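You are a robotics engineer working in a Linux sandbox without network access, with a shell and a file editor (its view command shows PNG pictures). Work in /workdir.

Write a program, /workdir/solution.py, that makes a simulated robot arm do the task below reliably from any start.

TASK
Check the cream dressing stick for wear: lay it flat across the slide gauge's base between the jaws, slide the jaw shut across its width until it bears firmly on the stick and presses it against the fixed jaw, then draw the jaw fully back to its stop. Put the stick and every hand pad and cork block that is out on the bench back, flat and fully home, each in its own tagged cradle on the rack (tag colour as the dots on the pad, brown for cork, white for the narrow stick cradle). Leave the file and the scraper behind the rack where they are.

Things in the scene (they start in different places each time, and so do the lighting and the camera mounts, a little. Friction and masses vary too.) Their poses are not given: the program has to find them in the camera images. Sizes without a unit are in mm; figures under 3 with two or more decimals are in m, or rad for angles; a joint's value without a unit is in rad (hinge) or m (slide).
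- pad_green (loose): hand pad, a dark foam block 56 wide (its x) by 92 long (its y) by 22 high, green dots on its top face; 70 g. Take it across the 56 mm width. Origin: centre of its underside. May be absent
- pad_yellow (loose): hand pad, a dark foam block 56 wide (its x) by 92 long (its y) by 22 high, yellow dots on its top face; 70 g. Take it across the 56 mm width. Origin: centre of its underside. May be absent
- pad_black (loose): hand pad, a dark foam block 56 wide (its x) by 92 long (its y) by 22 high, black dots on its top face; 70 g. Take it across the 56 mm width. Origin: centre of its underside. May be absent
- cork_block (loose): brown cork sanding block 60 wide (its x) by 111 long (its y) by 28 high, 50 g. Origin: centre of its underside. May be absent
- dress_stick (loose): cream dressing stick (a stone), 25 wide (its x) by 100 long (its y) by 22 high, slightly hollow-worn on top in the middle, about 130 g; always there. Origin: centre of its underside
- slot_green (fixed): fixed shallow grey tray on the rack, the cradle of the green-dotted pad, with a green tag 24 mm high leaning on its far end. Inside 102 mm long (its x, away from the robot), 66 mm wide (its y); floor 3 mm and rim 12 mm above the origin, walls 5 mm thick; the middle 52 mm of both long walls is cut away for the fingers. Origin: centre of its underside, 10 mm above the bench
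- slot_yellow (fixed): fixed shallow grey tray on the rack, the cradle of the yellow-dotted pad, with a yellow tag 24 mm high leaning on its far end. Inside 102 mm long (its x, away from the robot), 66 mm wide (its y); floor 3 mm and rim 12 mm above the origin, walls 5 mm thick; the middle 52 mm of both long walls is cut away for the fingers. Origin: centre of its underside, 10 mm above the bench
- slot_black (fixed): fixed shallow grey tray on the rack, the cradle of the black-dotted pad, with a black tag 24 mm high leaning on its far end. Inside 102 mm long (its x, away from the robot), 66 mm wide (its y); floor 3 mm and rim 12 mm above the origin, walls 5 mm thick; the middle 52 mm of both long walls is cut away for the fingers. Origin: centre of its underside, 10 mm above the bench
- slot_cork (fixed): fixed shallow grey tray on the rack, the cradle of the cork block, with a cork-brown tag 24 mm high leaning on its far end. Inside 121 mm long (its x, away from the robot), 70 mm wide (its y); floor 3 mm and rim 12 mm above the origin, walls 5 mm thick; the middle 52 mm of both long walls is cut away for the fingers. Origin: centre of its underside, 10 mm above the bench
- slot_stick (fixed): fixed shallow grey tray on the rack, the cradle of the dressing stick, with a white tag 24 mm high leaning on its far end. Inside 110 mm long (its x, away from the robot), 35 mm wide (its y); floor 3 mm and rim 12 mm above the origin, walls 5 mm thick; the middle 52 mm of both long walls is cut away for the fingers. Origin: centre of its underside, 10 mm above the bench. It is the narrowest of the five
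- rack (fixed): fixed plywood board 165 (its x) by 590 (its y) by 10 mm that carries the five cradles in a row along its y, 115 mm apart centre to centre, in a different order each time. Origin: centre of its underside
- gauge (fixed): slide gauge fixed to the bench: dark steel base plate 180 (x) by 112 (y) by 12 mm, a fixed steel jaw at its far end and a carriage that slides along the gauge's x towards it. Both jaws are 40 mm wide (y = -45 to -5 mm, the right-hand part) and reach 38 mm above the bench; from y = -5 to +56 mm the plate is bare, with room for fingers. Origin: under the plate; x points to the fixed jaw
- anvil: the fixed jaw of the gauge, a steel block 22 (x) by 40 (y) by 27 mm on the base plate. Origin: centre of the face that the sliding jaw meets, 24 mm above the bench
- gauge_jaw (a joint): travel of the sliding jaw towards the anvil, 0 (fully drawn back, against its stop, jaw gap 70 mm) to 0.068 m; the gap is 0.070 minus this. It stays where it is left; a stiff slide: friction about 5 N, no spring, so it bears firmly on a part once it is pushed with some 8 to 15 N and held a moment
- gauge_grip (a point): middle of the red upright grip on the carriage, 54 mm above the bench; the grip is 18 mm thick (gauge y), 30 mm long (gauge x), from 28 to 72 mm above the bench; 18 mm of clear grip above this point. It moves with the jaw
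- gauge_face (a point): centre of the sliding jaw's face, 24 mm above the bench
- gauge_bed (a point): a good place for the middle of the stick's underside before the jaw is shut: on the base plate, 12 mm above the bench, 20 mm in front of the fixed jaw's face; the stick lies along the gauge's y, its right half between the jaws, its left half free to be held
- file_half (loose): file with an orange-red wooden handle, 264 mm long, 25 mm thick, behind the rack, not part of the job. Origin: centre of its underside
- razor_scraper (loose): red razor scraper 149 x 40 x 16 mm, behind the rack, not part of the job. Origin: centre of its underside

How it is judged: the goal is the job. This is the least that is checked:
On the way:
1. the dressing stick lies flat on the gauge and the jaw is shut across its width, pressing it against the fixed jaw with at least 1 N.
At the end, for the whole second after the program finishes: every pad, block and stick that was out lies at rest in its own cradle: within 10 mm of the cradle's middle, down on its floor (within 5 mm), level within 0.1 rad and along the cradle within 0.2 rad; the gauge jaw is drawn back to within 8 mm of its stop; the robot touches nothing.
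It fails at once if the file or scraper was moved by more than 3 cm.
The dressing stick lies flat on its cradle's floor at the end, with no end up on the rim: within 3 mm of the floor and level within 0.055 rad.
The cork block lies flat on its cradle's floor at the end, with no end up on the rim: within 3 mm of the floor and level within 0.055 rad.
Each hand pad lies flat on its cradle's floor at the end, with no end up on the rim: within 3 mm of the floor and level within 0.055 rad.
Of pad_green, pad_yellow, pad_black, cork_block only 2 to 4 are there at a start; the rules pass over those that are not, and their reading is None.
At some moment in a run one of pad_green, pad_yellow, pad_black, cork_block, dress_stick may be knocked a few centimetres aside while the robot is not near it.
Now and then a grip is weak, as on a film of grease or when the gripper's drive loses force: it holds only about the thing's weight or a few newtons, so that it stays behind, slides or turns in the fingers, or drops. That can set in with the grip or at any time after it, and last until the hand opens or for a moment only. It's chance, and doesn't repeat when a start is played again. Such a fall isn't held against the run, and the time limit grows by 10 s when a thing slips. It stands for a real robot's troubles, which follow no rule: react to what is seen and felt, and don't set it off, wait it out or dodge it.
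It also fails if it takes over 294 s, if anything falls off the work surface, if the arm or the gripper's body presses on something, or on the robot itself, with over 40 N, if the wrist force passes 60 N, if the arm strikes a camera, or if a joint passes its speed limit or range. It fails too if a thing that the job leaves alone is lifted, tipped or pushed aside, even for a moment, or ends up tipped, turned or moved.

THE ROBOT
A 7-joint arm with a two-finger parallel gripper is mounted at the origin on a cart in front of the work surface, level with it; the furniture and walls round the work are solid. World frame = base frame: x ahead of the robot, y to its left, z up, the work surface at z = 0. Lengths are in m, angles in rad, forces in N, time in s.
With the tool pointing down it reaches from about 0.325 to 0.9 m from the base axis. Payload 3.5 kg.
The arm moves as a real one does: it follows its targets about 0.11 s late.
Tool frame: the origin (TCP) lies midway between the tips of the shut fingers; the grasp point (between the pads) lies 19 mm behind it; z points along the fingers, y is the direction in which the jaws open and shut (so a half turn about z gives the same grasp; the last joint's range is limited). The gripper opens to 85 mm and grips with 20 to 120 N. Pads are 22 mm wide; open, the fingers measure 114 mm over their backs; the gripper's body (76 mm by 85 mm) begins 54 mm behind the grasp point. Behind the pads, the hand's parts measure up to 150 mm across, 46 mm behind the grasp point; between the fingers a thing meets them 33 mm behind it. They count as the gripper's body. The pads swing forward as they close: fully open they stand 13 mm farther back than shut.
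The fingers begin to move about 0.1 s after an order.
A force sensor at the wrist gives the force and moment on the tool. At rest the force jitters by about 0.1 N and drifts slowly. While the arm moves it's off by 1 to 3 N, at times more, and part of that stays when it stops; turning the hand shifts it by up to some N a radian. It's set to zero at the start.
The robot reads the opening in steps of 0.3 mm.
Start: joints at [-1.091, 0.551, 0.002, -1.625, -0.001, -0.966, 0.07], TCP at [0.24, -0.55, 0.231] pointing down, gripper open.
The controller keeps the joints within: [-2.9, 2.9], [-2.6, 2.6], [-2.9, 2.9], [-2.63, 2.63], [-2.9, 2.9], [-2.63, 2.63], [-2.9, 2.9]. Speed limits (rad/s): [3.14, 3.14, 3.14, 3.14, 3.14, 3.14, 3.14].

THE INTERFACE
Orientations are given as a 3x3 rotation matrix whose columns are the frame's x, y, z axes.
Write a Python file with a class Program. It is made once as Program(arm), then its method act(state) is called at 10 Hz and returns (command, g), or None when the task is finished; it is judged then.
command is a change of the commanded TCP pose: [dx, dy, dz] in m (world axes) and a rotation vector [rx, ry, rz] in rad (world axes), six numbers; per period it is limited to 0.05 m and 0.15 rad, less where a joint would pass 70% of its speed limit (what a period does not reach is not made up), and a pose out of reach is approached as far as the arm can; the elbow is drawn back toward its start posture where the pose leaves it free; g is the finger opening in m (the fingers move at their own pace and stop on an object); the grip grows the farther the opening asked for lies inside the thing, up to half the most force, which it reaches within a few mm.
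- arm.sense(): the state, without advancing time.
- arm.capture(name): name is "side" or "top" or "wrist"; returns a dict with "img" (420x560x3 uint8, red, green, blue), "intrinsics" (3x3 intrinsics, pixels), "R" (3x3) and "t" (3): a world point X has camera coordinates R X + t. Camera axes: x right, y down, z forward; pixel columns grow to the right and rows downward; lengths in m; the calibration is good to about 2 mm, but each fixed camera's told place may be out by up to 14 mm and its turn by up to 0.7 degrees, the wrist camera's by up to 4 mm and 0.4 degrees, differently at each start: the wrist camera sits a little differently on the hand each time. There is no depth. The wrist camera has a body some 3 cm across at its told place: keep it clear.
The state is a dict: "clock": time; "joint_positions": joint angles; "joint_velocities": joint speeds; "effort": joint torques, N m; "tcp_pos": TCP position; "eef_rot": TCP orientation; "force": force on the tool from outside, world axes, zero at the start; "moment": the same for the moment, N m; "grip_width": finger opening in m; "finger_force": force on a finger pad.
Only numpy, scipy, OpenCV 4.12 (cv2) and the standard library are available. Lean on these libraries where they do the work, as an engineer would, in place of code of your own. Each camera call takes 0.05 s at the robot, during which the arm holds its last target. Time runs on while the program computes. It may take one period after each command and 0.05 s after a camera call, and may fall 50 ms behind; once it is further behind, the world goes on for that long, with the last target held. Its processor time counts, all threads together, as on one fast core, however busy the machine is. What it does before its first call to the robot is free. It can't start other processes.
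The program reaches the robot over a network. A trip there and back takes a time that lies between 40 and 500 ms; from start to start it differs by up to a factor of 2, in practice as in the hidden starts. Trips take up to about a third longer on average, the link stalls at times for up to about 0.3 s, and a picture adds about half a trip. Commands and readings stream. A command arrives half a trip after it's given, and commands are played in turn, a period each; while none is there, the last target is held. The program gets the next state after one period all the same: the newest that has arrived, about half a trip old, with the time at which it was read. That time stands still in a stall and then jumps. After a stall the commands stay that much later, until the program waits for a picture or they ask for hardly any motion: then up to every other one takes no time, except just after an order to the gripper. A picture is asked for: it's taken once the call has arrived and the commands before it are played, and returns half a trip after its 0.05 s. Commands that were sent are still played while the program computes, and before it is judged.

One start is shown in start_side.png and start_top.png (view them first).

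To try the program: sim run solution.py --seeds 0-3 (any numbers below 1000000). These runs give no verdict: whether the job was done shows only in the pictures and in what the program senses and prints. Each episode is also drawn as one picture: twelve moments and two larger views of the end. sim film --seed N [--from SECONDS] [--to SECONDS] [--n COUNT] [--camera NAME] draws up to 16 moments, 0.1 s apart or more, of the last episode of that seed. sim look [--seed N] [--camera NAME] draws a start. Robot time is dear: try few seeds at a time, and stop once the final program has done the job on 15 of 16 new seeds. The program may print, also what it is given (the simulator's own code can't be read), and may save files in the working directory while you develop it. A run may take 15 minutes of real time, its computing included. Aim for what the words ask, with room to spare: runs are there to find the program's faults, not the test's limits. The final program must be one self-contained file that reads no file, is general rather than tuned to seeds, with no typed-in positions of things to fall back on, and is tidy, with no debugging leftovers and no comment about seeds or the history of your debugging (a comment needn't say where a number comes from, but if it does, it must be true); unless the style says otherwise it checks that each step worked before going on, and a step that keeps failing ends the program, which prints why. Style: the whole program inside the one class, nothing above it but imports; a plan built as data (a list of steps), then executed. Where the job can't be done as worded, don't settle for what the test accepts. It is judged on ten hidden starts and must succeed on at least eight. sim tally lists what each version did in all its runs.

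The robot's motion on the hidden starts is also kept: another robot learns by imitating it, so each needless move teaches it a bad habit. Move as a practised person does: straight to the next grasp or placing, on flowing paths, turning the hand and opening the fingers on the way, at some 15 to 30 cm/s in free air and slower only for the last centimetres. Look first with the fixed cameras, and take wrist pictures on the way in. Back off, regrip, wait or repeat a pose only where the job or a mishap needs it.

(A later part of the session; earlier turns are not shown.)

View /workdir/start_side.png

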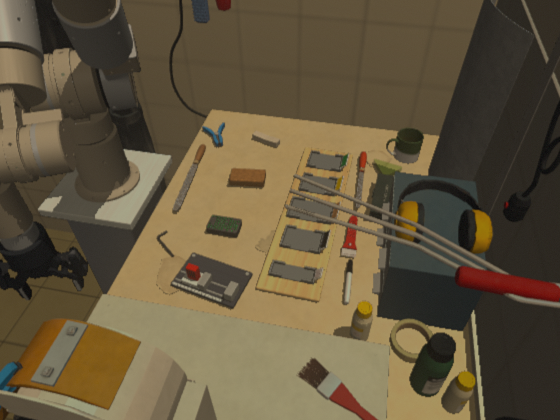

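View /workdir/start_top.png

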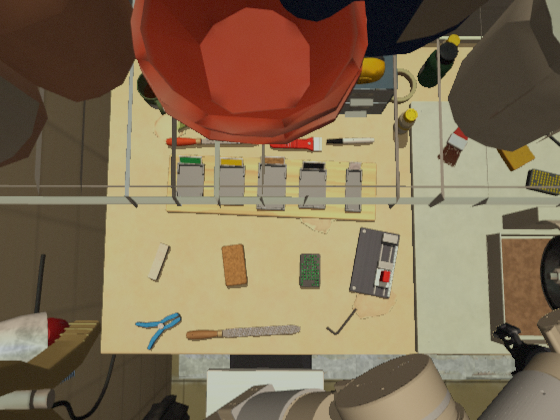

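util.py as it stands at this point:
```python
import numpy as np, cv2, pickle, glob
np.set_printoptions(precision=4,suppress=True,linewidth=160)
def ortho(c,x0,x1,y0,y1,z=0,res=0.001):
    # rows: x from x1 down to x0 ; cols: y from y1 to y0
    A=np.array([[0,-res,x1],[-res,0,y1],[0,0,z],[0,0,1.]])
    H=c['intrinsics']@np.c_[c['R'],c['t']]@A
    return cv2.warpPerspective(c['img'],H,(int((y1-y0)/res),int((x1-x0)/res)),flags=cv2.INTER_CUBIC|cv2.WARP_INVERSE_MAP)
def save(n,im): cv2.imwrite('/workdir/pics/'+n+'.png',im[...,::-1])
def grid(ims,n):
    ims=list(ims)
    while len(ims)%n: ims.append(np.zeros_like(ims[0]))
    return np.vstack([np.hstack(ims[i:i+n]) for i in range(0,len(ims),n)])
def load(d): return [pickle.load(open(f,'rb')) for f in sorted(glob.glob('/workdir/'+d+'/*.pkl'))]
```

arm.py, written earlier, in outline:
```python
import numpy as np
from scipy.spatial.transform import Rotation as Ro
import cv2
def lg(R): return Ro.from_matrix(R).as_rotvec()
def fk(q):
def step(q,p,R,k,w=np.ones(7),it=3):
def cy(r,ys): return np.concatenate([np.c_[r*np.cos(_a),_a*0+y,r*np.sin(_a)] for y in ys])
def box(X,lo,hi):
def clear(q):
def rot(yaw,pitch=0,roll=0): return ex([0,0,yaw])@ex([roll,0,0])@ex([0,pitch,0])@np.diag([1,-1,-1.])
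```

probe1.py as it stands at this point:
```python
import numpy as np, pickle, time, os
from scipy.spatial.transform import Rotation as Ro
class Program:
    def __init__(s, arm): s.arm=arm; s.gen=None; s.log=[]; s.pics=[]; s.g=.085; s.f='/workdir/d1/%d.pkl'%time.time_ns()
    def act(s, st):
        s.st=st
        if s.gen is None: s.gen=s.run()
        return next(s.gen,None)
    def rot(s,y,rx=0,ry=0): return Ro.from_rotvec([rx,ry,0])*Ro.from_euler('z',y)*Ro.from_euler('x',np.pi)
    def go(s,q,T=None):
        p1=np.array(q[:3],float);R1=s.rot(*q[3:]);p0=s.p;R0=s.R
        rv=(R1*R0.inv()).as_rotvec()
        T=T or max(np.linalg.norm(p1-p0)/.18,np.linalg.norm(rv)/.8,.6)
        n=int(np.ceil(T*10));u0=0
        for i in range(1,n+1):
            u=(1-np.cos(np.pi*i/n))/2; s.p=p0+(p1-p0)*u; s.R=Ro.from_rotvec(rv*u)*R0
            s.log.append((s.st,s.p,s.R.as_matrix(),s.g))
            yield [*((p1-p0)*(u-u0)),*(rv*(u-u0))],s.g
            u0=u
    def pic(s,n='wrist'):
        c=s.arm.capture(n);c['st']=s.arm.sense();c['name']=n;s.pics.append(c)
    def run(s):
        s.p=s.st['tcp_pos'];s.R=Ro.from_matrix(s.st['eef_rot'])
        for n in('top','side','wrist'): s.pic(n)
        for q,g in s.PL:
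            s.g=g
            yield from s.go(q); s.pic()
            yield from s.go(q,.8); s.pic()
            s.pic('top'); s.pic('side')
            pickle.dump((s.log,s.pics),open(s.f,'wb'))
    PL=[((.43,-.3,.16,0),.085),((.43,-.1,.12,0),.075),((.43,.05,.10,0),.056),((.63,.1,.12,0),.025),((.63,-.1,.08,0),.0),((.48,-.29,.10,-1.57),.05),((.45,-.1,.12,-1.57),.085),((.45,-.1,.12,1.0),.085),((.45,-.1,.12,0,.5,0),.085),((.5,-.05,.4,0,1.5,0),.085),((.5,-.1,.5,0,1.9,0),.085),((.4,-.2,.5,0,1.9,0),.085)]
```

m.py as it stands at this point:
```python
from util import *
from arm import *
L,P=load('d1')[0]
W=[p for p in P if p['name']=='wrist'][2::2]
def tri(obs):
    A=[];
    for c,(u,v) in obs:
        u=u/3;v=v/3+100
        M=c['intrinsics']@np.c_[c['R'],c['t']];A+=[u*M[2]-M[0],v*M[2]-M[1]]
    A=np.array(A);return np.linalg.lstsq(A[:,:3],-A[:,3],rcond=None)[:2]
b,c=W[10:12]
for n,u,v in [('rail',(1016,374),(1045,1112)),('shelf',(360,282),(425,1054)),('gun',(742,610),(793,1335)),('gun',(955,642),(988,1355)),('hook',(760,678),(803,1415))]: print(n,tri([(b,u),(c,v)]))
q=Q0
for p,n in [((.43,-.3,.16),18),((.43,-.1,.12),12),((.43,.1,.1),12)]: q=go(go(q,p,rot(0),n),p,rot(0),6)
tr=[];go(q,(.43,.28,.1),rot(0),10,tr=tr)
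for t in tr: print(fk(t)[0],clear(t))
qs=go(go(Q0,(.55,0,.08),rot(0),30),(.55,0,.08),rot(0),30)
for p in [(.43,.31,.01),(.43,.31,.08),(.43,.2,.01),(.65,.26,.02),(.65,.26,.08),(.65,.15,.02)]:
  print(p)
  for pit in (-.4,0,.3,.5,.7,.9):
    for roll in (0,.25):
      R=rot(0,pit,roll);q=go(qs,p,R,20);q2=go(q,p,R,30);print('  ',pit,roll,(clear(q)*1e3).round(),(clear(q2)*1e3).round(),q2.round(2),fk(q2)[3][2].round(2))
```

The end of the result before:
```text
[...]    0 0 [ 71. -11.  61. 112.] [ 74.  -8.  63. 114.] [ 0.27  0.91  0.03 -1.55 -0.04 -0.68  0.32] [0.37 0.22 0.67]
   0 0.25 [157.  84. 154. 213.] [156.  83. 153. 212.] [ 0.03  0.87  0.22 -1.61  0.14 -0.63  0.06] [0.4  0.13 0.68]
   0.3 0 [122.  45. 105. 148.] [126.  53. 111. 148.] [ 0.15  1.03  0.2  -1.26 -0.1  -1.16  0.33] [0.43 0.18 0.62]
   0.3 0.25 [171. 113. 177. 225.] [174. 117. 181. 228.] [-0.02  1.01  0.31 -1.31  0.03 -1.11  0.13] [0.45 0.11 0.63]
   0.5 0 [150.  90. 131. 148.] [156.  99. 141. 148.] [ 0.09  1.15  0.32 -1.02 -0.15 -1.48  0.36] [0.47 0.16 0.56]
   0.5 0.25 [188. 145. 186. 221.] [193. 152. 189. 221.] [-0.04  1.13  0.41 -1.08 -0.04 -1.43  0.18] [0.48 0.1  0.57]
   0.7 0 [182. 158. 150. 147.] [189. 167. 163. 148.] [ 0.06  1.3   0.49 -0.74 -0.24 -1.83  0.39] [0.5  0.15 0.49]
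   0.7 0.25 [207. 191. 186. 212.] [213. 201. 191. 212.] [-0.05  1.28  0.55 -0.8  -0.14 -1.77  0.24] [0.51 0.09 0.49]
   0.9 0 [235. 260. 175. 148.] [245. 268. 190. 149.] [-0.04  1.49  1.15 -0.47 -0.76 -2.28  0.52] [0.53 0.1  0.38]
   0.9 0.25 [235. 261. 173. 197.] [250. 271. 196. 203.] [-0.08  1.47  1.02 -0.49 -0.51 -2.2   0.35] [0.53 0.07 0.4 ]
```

```bash
cd /workdir; export OMP_NUM_THREADS=1; cat > probe2.py <<'E'
E
python3 - <<'E'
s=open('/workdir/probe1.py').read()
s=s[:s.index('    PL=')]+"    PL=[((.5,-.17,.2,0,0,-.3),.085),((.46,-.02,.08,0,0,.5),.075),((.68,.03,.07,0,0,.5),.056),((.67,.25,.06,0,0,.55),.056),((.65,.08,.06,0,0,0),.056)]\n"
s=s.replace("    PL=","        for i in range(60):\n            yield from s.go((.65,.083+.003*i,.06,0),.1)\n            pickle.dump(s.log,open('/workdir/mallet.pkl','wb'))\n    PL=").replace("s.pic('top'); s.pic('side')","pass")
open('/workdir/probe2.py','w').write(s)
E
sim run probe2.py --seeds 2; sed -i 's/u=u\/3;v=v\/3+100/u=u\/3;v=v%900\/3+100/; /^q=Q0/,$d' m.py; cat >> m.py <<'E'
for l in pickle.load(open('mallet.pkl','rb'))[-6:]: print(l[0]['tcp_pos'],clear(l[0]['joint_positions']))
P=load('d1')[1][1];W2=[p for p in P if p['name']=='wrist'][2::2]
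def feat(im):
    l=np.log(im.astype(np.float32)+8);b=l[...,2]-l[...,1];r=l[...,0]-l[...,1]
    return [im]+[np.repeat(np.clip(x,0,255).astype(np.uint8)[...,None],3,2) for x in ((b+.7)*320,(r+.2)*350)]
save('a',grid(sum([feat(p['img']) for p in W2[:4]+W[:1]],[]),3))
ims=[]
for d in load('d0')[:6]:
    c=d['wrist'];st=d['st'];im=cv2.resize(c['img'],None,fx=3,fy=3,interpolation=cv2.INTER_CUBIC)
    for s in(-1,1):
        X=np.array([[11,49*s,-13],[11,42.5*s,-13],[-11,42.5*s,-13],[-11,42.5*s,-45]])/1e3@st['eef_rot'].T+st['tcp_pos']
        u=(X@c['R'].T+c['t'])@c['intrinsics'].T;cv2.polylines(im,[(u[:,:2]/u[:,2:]*3+1).astype(np.int32)],False,(0,255,0))
    ims.append(im[720:,330:1290])
save('b',grid(ims,2))
E
python3 m.py
```

View /workdir/pics/a.png

View /workdir/pics/b.png

```text
seed 2: ran (20.57 s)
  peaks (forces smoothed over 0.04 s; joint_speed as a share of its limit): {'wrist_N': 1.22, 'joint_speed': 0.49}
seed 2 drawn, picture: /workdir/pics/film_21_2.png
1 run
rail (array([0.3307, 0.4485, 0.5515]), array([0.0607]))
shelf (array([0.3519, 0.443 , 1.1313]), array([0.0098]))
gun (array([0.1561, 0.3568, 0.7292]), array([0.3719]))
gun (array([0.1559, 0.3686, 0.5729]), array([0.0007]))
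hook (array([0.0531, 0.4163, 0.7437]), array([0.0513]))
[0.6503 0.2342 0.062 ] [ 0.0312 -0.0284  0.0133  0.0634]
[0.6502 0.2372 0.0619] [ 0.03   -0.0292  0.0116  0.0605]
[0.6502 0.2402 0.0619] [ 0.0287 -0.0301  0.01    0.0576]
[0.6502 0.2431 0.062 ] [ 0.0275 -0.0311  0.0083  0.0546]
[0.6503 0.2462 0.062 ] [ 0.0263 -0.0321  0.0068  0.0517]
[0.6503 0.2492 0.062 ] [ 0.0251 -0.0331  0.0053  0.0488]
```

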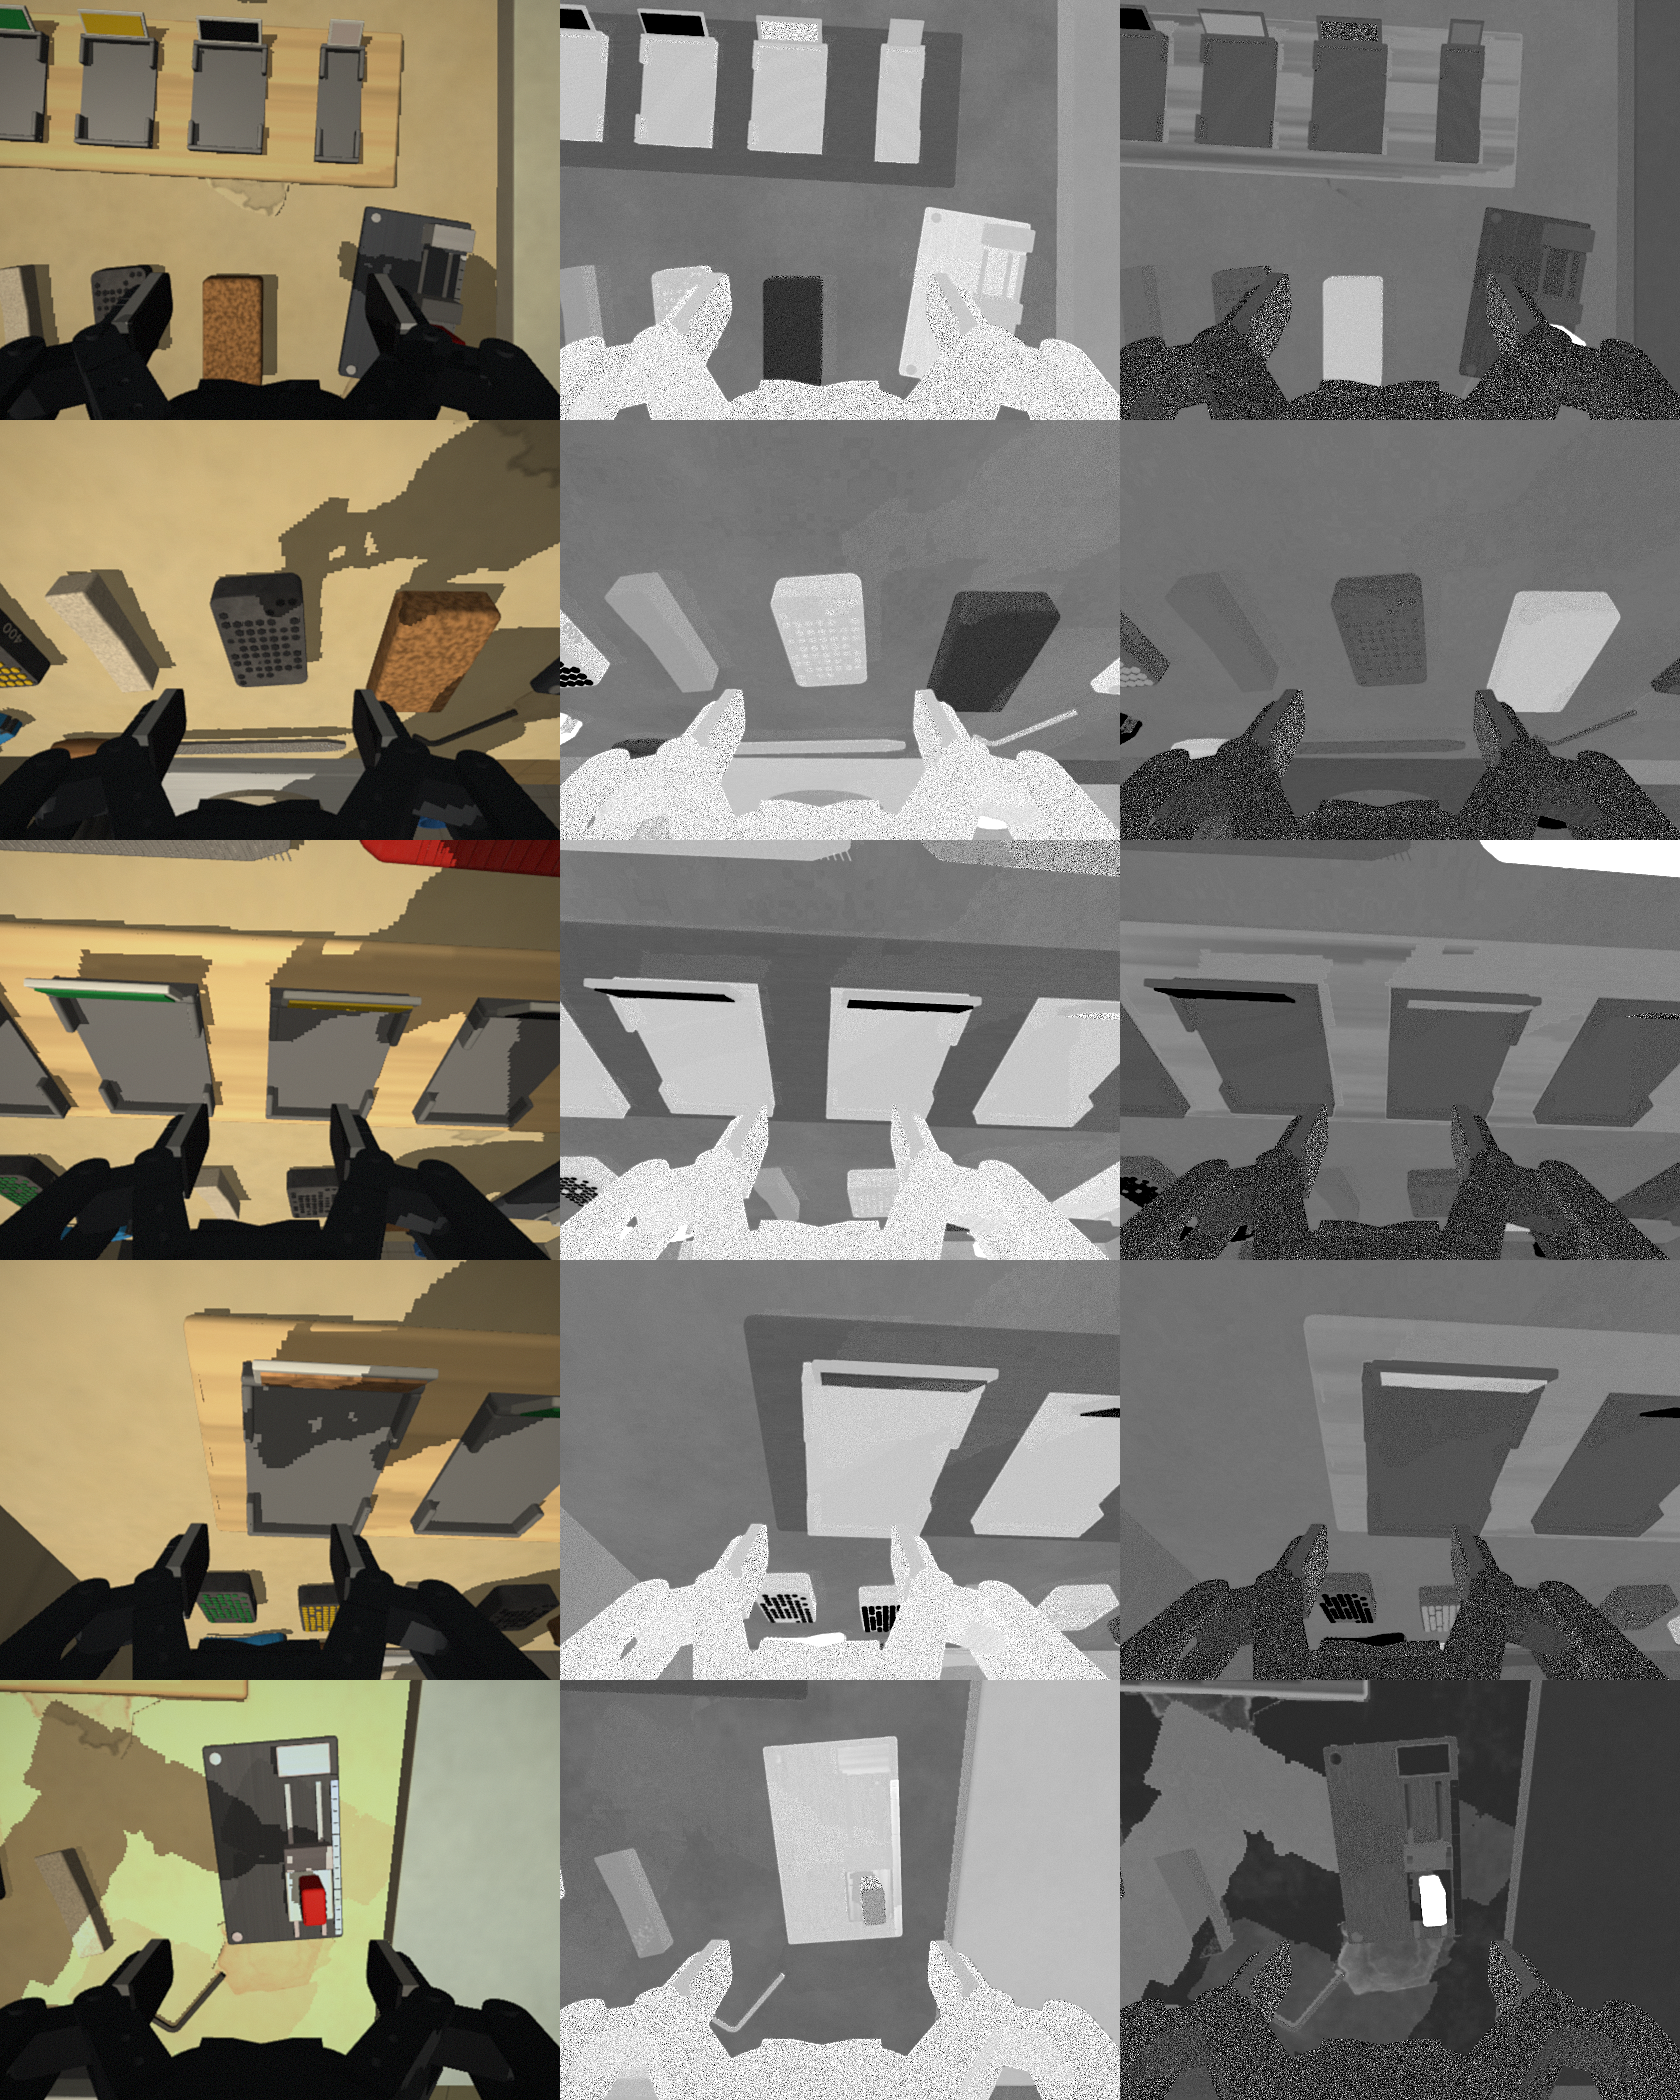

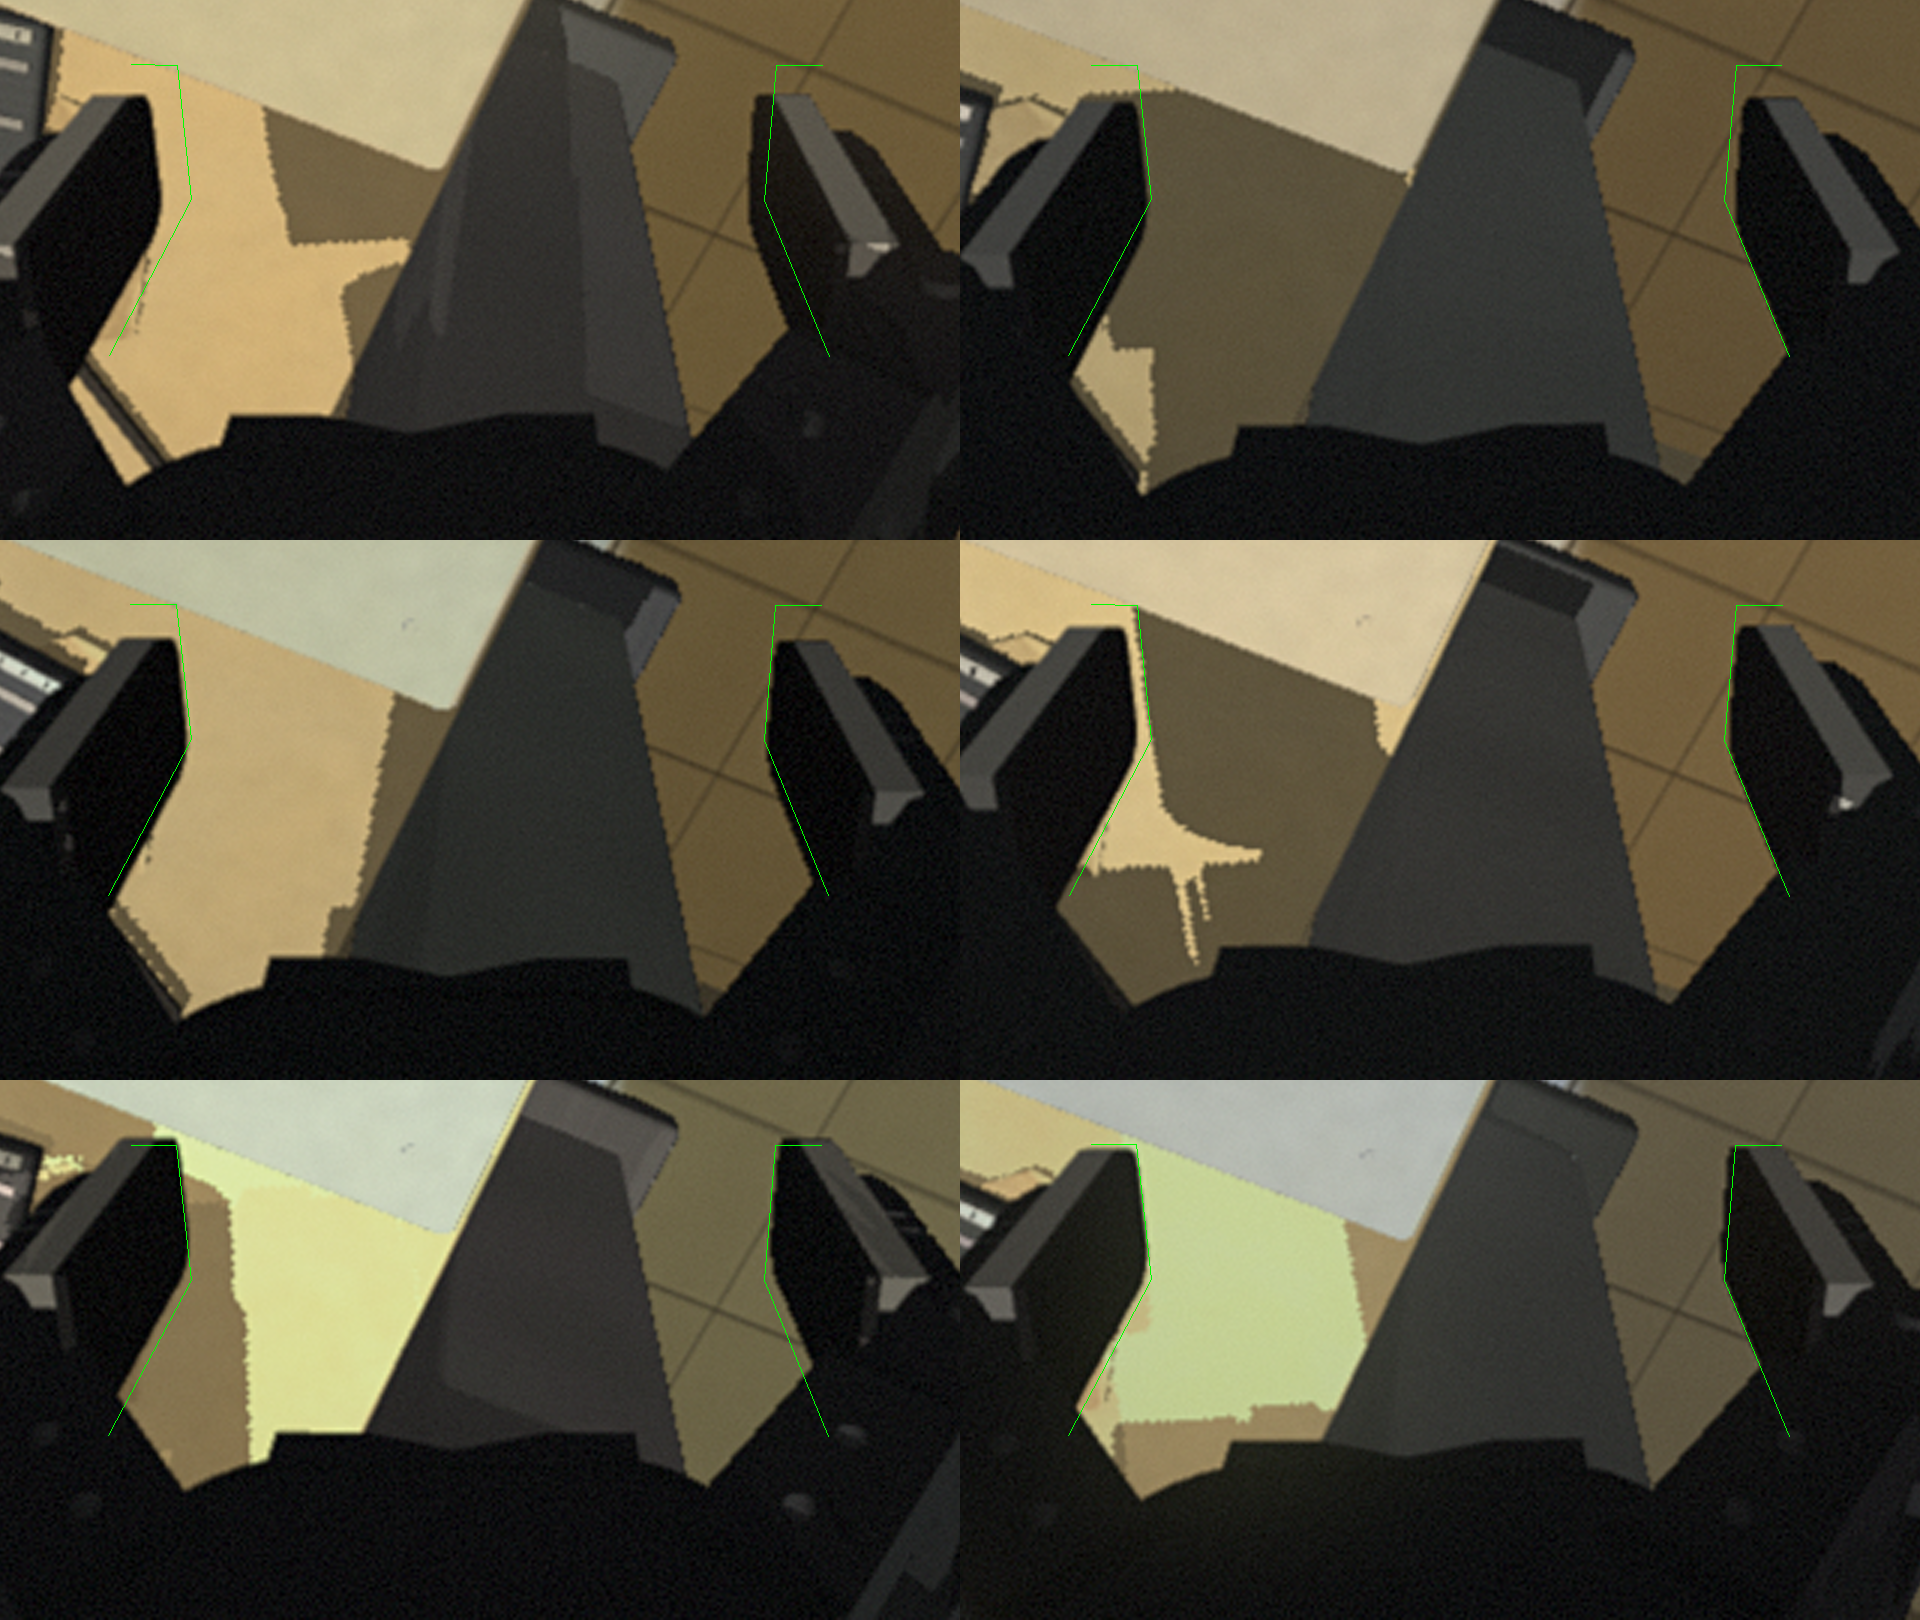

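```bash
cd /workdir; export OMP_NUM_THREADS=1; sed -i 's/\.43-X/.445-X/' arm.py; cat > m2.py <<'E'
from util import *
from arm import *
from multiprocessing import Pool
qs=go(go(Q0,(.55,0,.08),rot(0),30),(.55,0,.08),rot(0),30)
def f(i):
    r=np.random.default_rng(i);p=np.array([r.uniform(.37,.72),r.uniform(.02,.33),r.uniform(.01,.08)]);R=rot(r.uniform(-.4,.3),r.uniform(0,.65))
    q=go(qs,p,R,12)
    for _ in range(6): q=step(q,p,R,K*3,it=2)
    return np.r_[p-.338*R[:,2],clear(q),p]
A=np.array(Pool(4).map(f,range(9000)));np.save('map',A)
c=(A[:,3:7]-[.015,0,.005,.015]).min(1)
for x in np.arange(.36,.9,.03):
    m=(abs(A[:,0]-x)<.015)
    print('%.2f'%x,[ (A[m&(c<0)&k,1].min(initial=1).round(3).item(),A[m&(c>0)&k,1].max(initial=0).round(3).item()) for k in (A[:,9]<.045,A[:,9]>.045)])
im=np.full((900,1200,3),255,np.uint8)
for a,k in zip(A,c):
    s=a[0]-.6*a[2]
    cv2.circle(im,(int((s-.1)*1800),int(900-a[1]*2250)),3,(255,0,0) if k<0 else (0,160,0),-1)
for s in np.arange(.1,.8,.1): cv2.line(im,(int((s-.1)*1800),0),(int((s-.1)*1800),900),(0,0,0));cv2.line(im,(0,int(900-s*2250)),(1200,int(900-s*2250)),(0,0,0))
save('a',im)
for y in (.33,.37,.40):
 for x in (.39,.47):
  for yaw,lean in ((1.4,-.6),(1.4,-.75),(1.57,-.75),(1.8,-.75),(-1.3,.65)):
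    tr=[];R=rot(yaw,lean);q=go(qs,(x,y,.06),R,22,tr=tr);q=go(q,(x,y,.012),R,8,tr=tr);q=go(q,(x+.02,.22,.012),R,12,tr=tr)
    t2=[];q=go(q,(x+.02,.2,.06),R,4,tr=t2);R=rot(-.2,.6);q=go(q,(x+.05,.18,.07),R,14,tr=t2);q=go(q,(x+.02,.18,.01),R,10,tr=t2)
    print(x,y,yaw,lean,(np.min([clear(t) for t in tr],0)*1e3).round(),(np.min([clear(t) for t in t2],0)*1e3).round(),(clear(q)*1e3).round())
E
python3 m2.py
```

View /workdir/pics/a.png

```text
0.36 [(0.088, 0.0), (1.0, 0.0)]
0.39 [(0.061, 0.12), (0.119, 0.11)]
0.42 [(0.056, 0.051), (0.065, 0.122)]
0.45 [(0.067, 0.059), (0.063, 0.155)]
0.48 [(0.073, 0.084), (0.067, 0.159)]
0.51 [(0.074, 0.118), (0.077, 0.116)]
0.54 [(0.091, 0.137), (0.09, 0.139)]
0.57 [(0.101, 0.171), (0.094, 0.172)]
0.60 [(0.117, 0.202), (0.102, 0.155)]
0.63 [(0.131, 0.222), (0.111, 0.206)]
0.66 [(0.149, 0.269), (0.157, 0.253)]
0.69 [(0.167, 0.273), (0.155, 0.265)]
0.72 [(0.192, 0.299), (0.185, 0.286)]
0.75 [(0.215, 0.298), (0.249, 0.299)]
0.78 [(0.301, 0.299), (0.302, 0.298)]
0.81 [(0.301, 0.3), (0.309, 0.297)]
0.84 [(0.309, 0.297), (0.302, 0.298)]
0.87 [(0.306, 0.292), (0.304, 0.301)]
0.90 [(0.305, 0.3), (0.31, 0.329)]
0.39 0.33 1.4 -0.6 [127.  65.  97. 180.] [ 92.  11.  84. 155.] [109.  23.  89. 155.]
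0.39 0.33 1.4 -0.75 [128.  68. 141. 222.] [107.  22.  96. 163.] [116.  31.  96. 163.]
0.39 0.33 1.57 -0.75 [128.  69. 144. 223.] [ 86.   4.  77. 147.] [101.  16.  82. 147.]
0.39 0.33 1.8 -0.75 [128.  69. 144. 220.] [ 62. -15.  55. 123.] [ 84.  -3.  66. 129.]
0.39 0.33 -1.3 0.65 [107.  32. 110. 187.] [131.  50. 116. 170.] [131.  50. 116. 170.]
0.47 0.33 1.4 -0.6 [128.  66. 111. 177.] [ 93.  11.  82. 152.] [118.  38. 100. 160.]
0.47 0.33 1.4 -0.75 [128.  68. 144. 221.] [108.  26.  96. 164.] [123.  45. 107. 167.]
0.47 0.33 1.57 -0.75 [128.  69. 144. 223.] [ 95.  13.  83. 149.] [116.  34.  97. 156.]
0.47 0.33 1.8 -0.75 [128.  69. 144. 218.] [ 82.  -4.  70. 131.] [106.  19.  86. 144.]
0.47 0.33 -1.3 0.65 [113.  36. 111. 187.] [153.  87. 147. 171.] [153.  87. 147. 171.]
0.39 0.37 1.4 -0.6 [115.  31.  59. 142.] [ 99.  16.  90. 160.] [113.  28.  93. 160.]
0.39 0.37 1.4 -0.75 [128.  66. 104. 185.] [115.  31. 102. 169.] [120.  37. 102. 169.]
0.39 0.37 1.57 -0.75 [128.  68. 109. 189.] [ 93.  10.  83. 151.] [105.  19.  86. 151.]
0.39 0.37 1.8 -0.75 [128.  69. 117. 182.] [ 67. -11.  59. 127.] [ 87.   0.  68. 132.]
0.39 0.37 -1.3 0.65 [ 90.  12.  92. 150.] [132.  51. 117. 170.] [132.  51. 117. 170.]
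0.47 0.37 1.4 -0.6 [125.  61.  76. 139.] [ 98.  15.  86. 157.] [120.  41. 103. 163.]
0.47 0.37 1.4 -0.75 [128.  67. 113. 183.] [114.  31. 102. 170.] [126.  49. 110. 171.]
0.47 0.37 1.57 -0.75 [128.  68. 134. 187.] [100.  17.  87. 153.] [118.  37.  99. 159.]
0.47 0.37 1.8 -0.75 [128.  69. 144. 180.] [ 85.  -1.  73. 134.] [108.  21.  88. 146.]
0.47 0.37 -1.3 0.65 [ 99.  14.  89. 146.] [154.  88. 148. 171.] [154.  88. 148. 171.]
0.39 0.4 1.4 -0.6 [ 85.   2.  31. 113.] [103.  20.  95. 163.] [116.  31.  96. 163.]
0.39 0.4 1.4 -0.75 [126.  62.  76. 156.] [122.  37. 106. 169.] [123.  41. 106. 171.]
0.39 0.4 1.57 -0.75 [128.  68.  81. 161.] [ 97.  13.  87. 154.] [108.  22.  88. 154.]
0.39 0.4 1.8 -0.75 [128.  69.  91. 153.] [ 70.  -9.  62. 130.] [ 88.   1.  70. 134.]
0.39 0.4 -1.3 0.65 [ 75.  -5.  78. 118.] [133.  53. 118. 170.] [133.  53. 118. 170.]
0.47 0.4 1.4 -0.6 [119.  51.  52. 110.] [101.  18.  90. 160.] [122.  43. 105. 165.]
0.47 0.4 1.4 -0.75 [127.  65.  87. 154.] [118.  34. 106. 170.] [127.  52. 113. 171.]
0.47 0.4 1.57 -0.75 [128.  68. 109. 158.] [103.  21.  90. 156.] [119.  39. 101. 161.]
0.47 0.4 1.8 -0.75 [128.  69. 142. 151.] [ 87.   1.  74. 136.] [109.  23.  89. 147.]
0.47 0.4 -1.3 0.65 [ 85.  -3.  72. 116.] [155.  89. 149. 171.] [155.  89. 149. 171.]
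```

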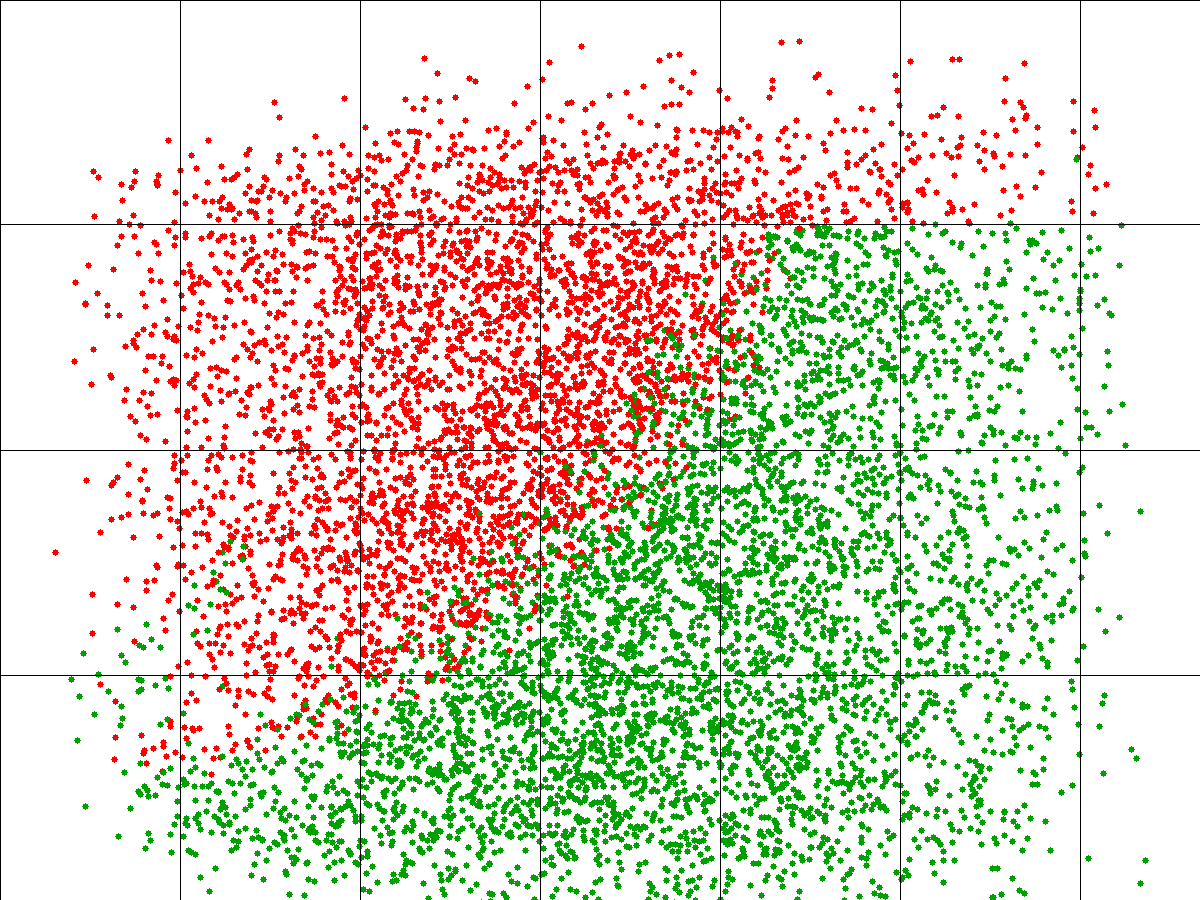

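```bash
cd /workdir; export OMP_NUM_THREADS=1; cat > c.py <<'E'
from util import *
D=load('d0');ims=[]
for d in D:
  row=[]
  for n in ('top','side'):
    o=ortho(d[n],.3,.78,-.42,.42,.02,.002);l=np.log(o.astype(np.float32)+4);b=l[...,2]-l[...,1];r=l[...,0]-l[...,1]
    b0,r0=np.median(b),np.median(r);row+=[b0,np.percentile(b,90),r0]
    if len(ims)<24: ims+=[np.clip(x,0,255).astype(np.uint8) for x in ((b-b0+.35)*320,(r-r0+.35)*350)]
  l=np.log(d['wrist']['img'].astype(np.float32)+4);b=l[...,2]-l[...,1]
  print(np.array(row),np.median(b[300:350,185:225]),np.median(b[120:170,100:200]))
save('a',grid(ims,4)[...,None].repeat(3,2))
R=load('d1');W=[p for p in R[0][1] if p['name']=='wrist'];W2=[p for p in R[1][1] if p['name']=='wrist']
save('b',grid([ortho(W[4],.38,.52,-.16,.06,.022,.0003),ortho(W2[4],.36,.5,-.07,.15,.022,.0003),ortho(W[2],.34,.56,-.39,-.17,.012,.0003)[:466],ortho(W[12],.34,.56,-.39,-.17,.012,.0003)[:466],ortho(W[2],.34,.56,-.39,-.17,.012,.0003)[-466:],ortho(W[12],.34,.56,-.39,-.17,.012,.0003)[-466:]],2))
E
python3 c.py
```

View /workdir/pics/a.png

View /workdir/pics/b.png

```text
[-0.3178 -0.0996  0.119  -0.4088 -0.11    0.1823] -0.38117218 -0.24981165
[-0.2597 -0.0625  0.1006 -0.3377 -0.0704  0.1414] -0.3079667 -0.19135094
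[-0.2733 -0.0824  0.1043 -0.3445 -0.0885  0.1435] -0.34587288 -0.16126823
[-0.2364 -0.0264  0.0991 -0.3365 -0.0488  0.1486] -0.32277346 -0.20686293
[-0.2698 -0.0825 -0.0249 -0.4055 -0.1257  0.0217] -0.3706789 -0.10483408
[-0.2354 -0.0397 -0.0197 -0.3709 -0.1065  0.0188] -0.33270597 -0.033152103
[-0.2128 -0.0357 -0.0052 -0.3063 -0.0098  0.0551] -0.32880926 -0.07188749
[-0.2506 -0.0636  0.0353 -0.3417 -0.1137  0.0809] -0.3285041 -0.14058161
[-0.2945 -0.0933 -0.0256 -0.4146 -0.1594  0.0499] -0.37297964 -0.100347996
[-0.2655 -0.0702  0.0271 -0.3494 -0.1178  0.0898] -0.34185028 -0.13124228
[-0.2805 -0.091   0.1184 -0.3923 -0.1726  0.1722] -0.38260698 -0.24889612
[-0.2559 -0.0462  0.1043 -0.3391 -0.1043  0.1504] -0.3319626 -0.19671059
[-0.2398 -0.06    0.0508 -0.331  -0.0677  0.1137] -0.30873537 -0.14609241
[-0.2483 -0.0513  0.091  -0.3285 -0.0377  0.1371] -0.31735802 -0.1894536
[-0.2736 -0.0664  0.1148 -0.3655 -0.078   0.1655] -0.35077524 -0.21868896
[-0.2336 -0.076  -0.0155 -0.3664 -0.0834  0.0185] -0.33314466 -0.045722485
```

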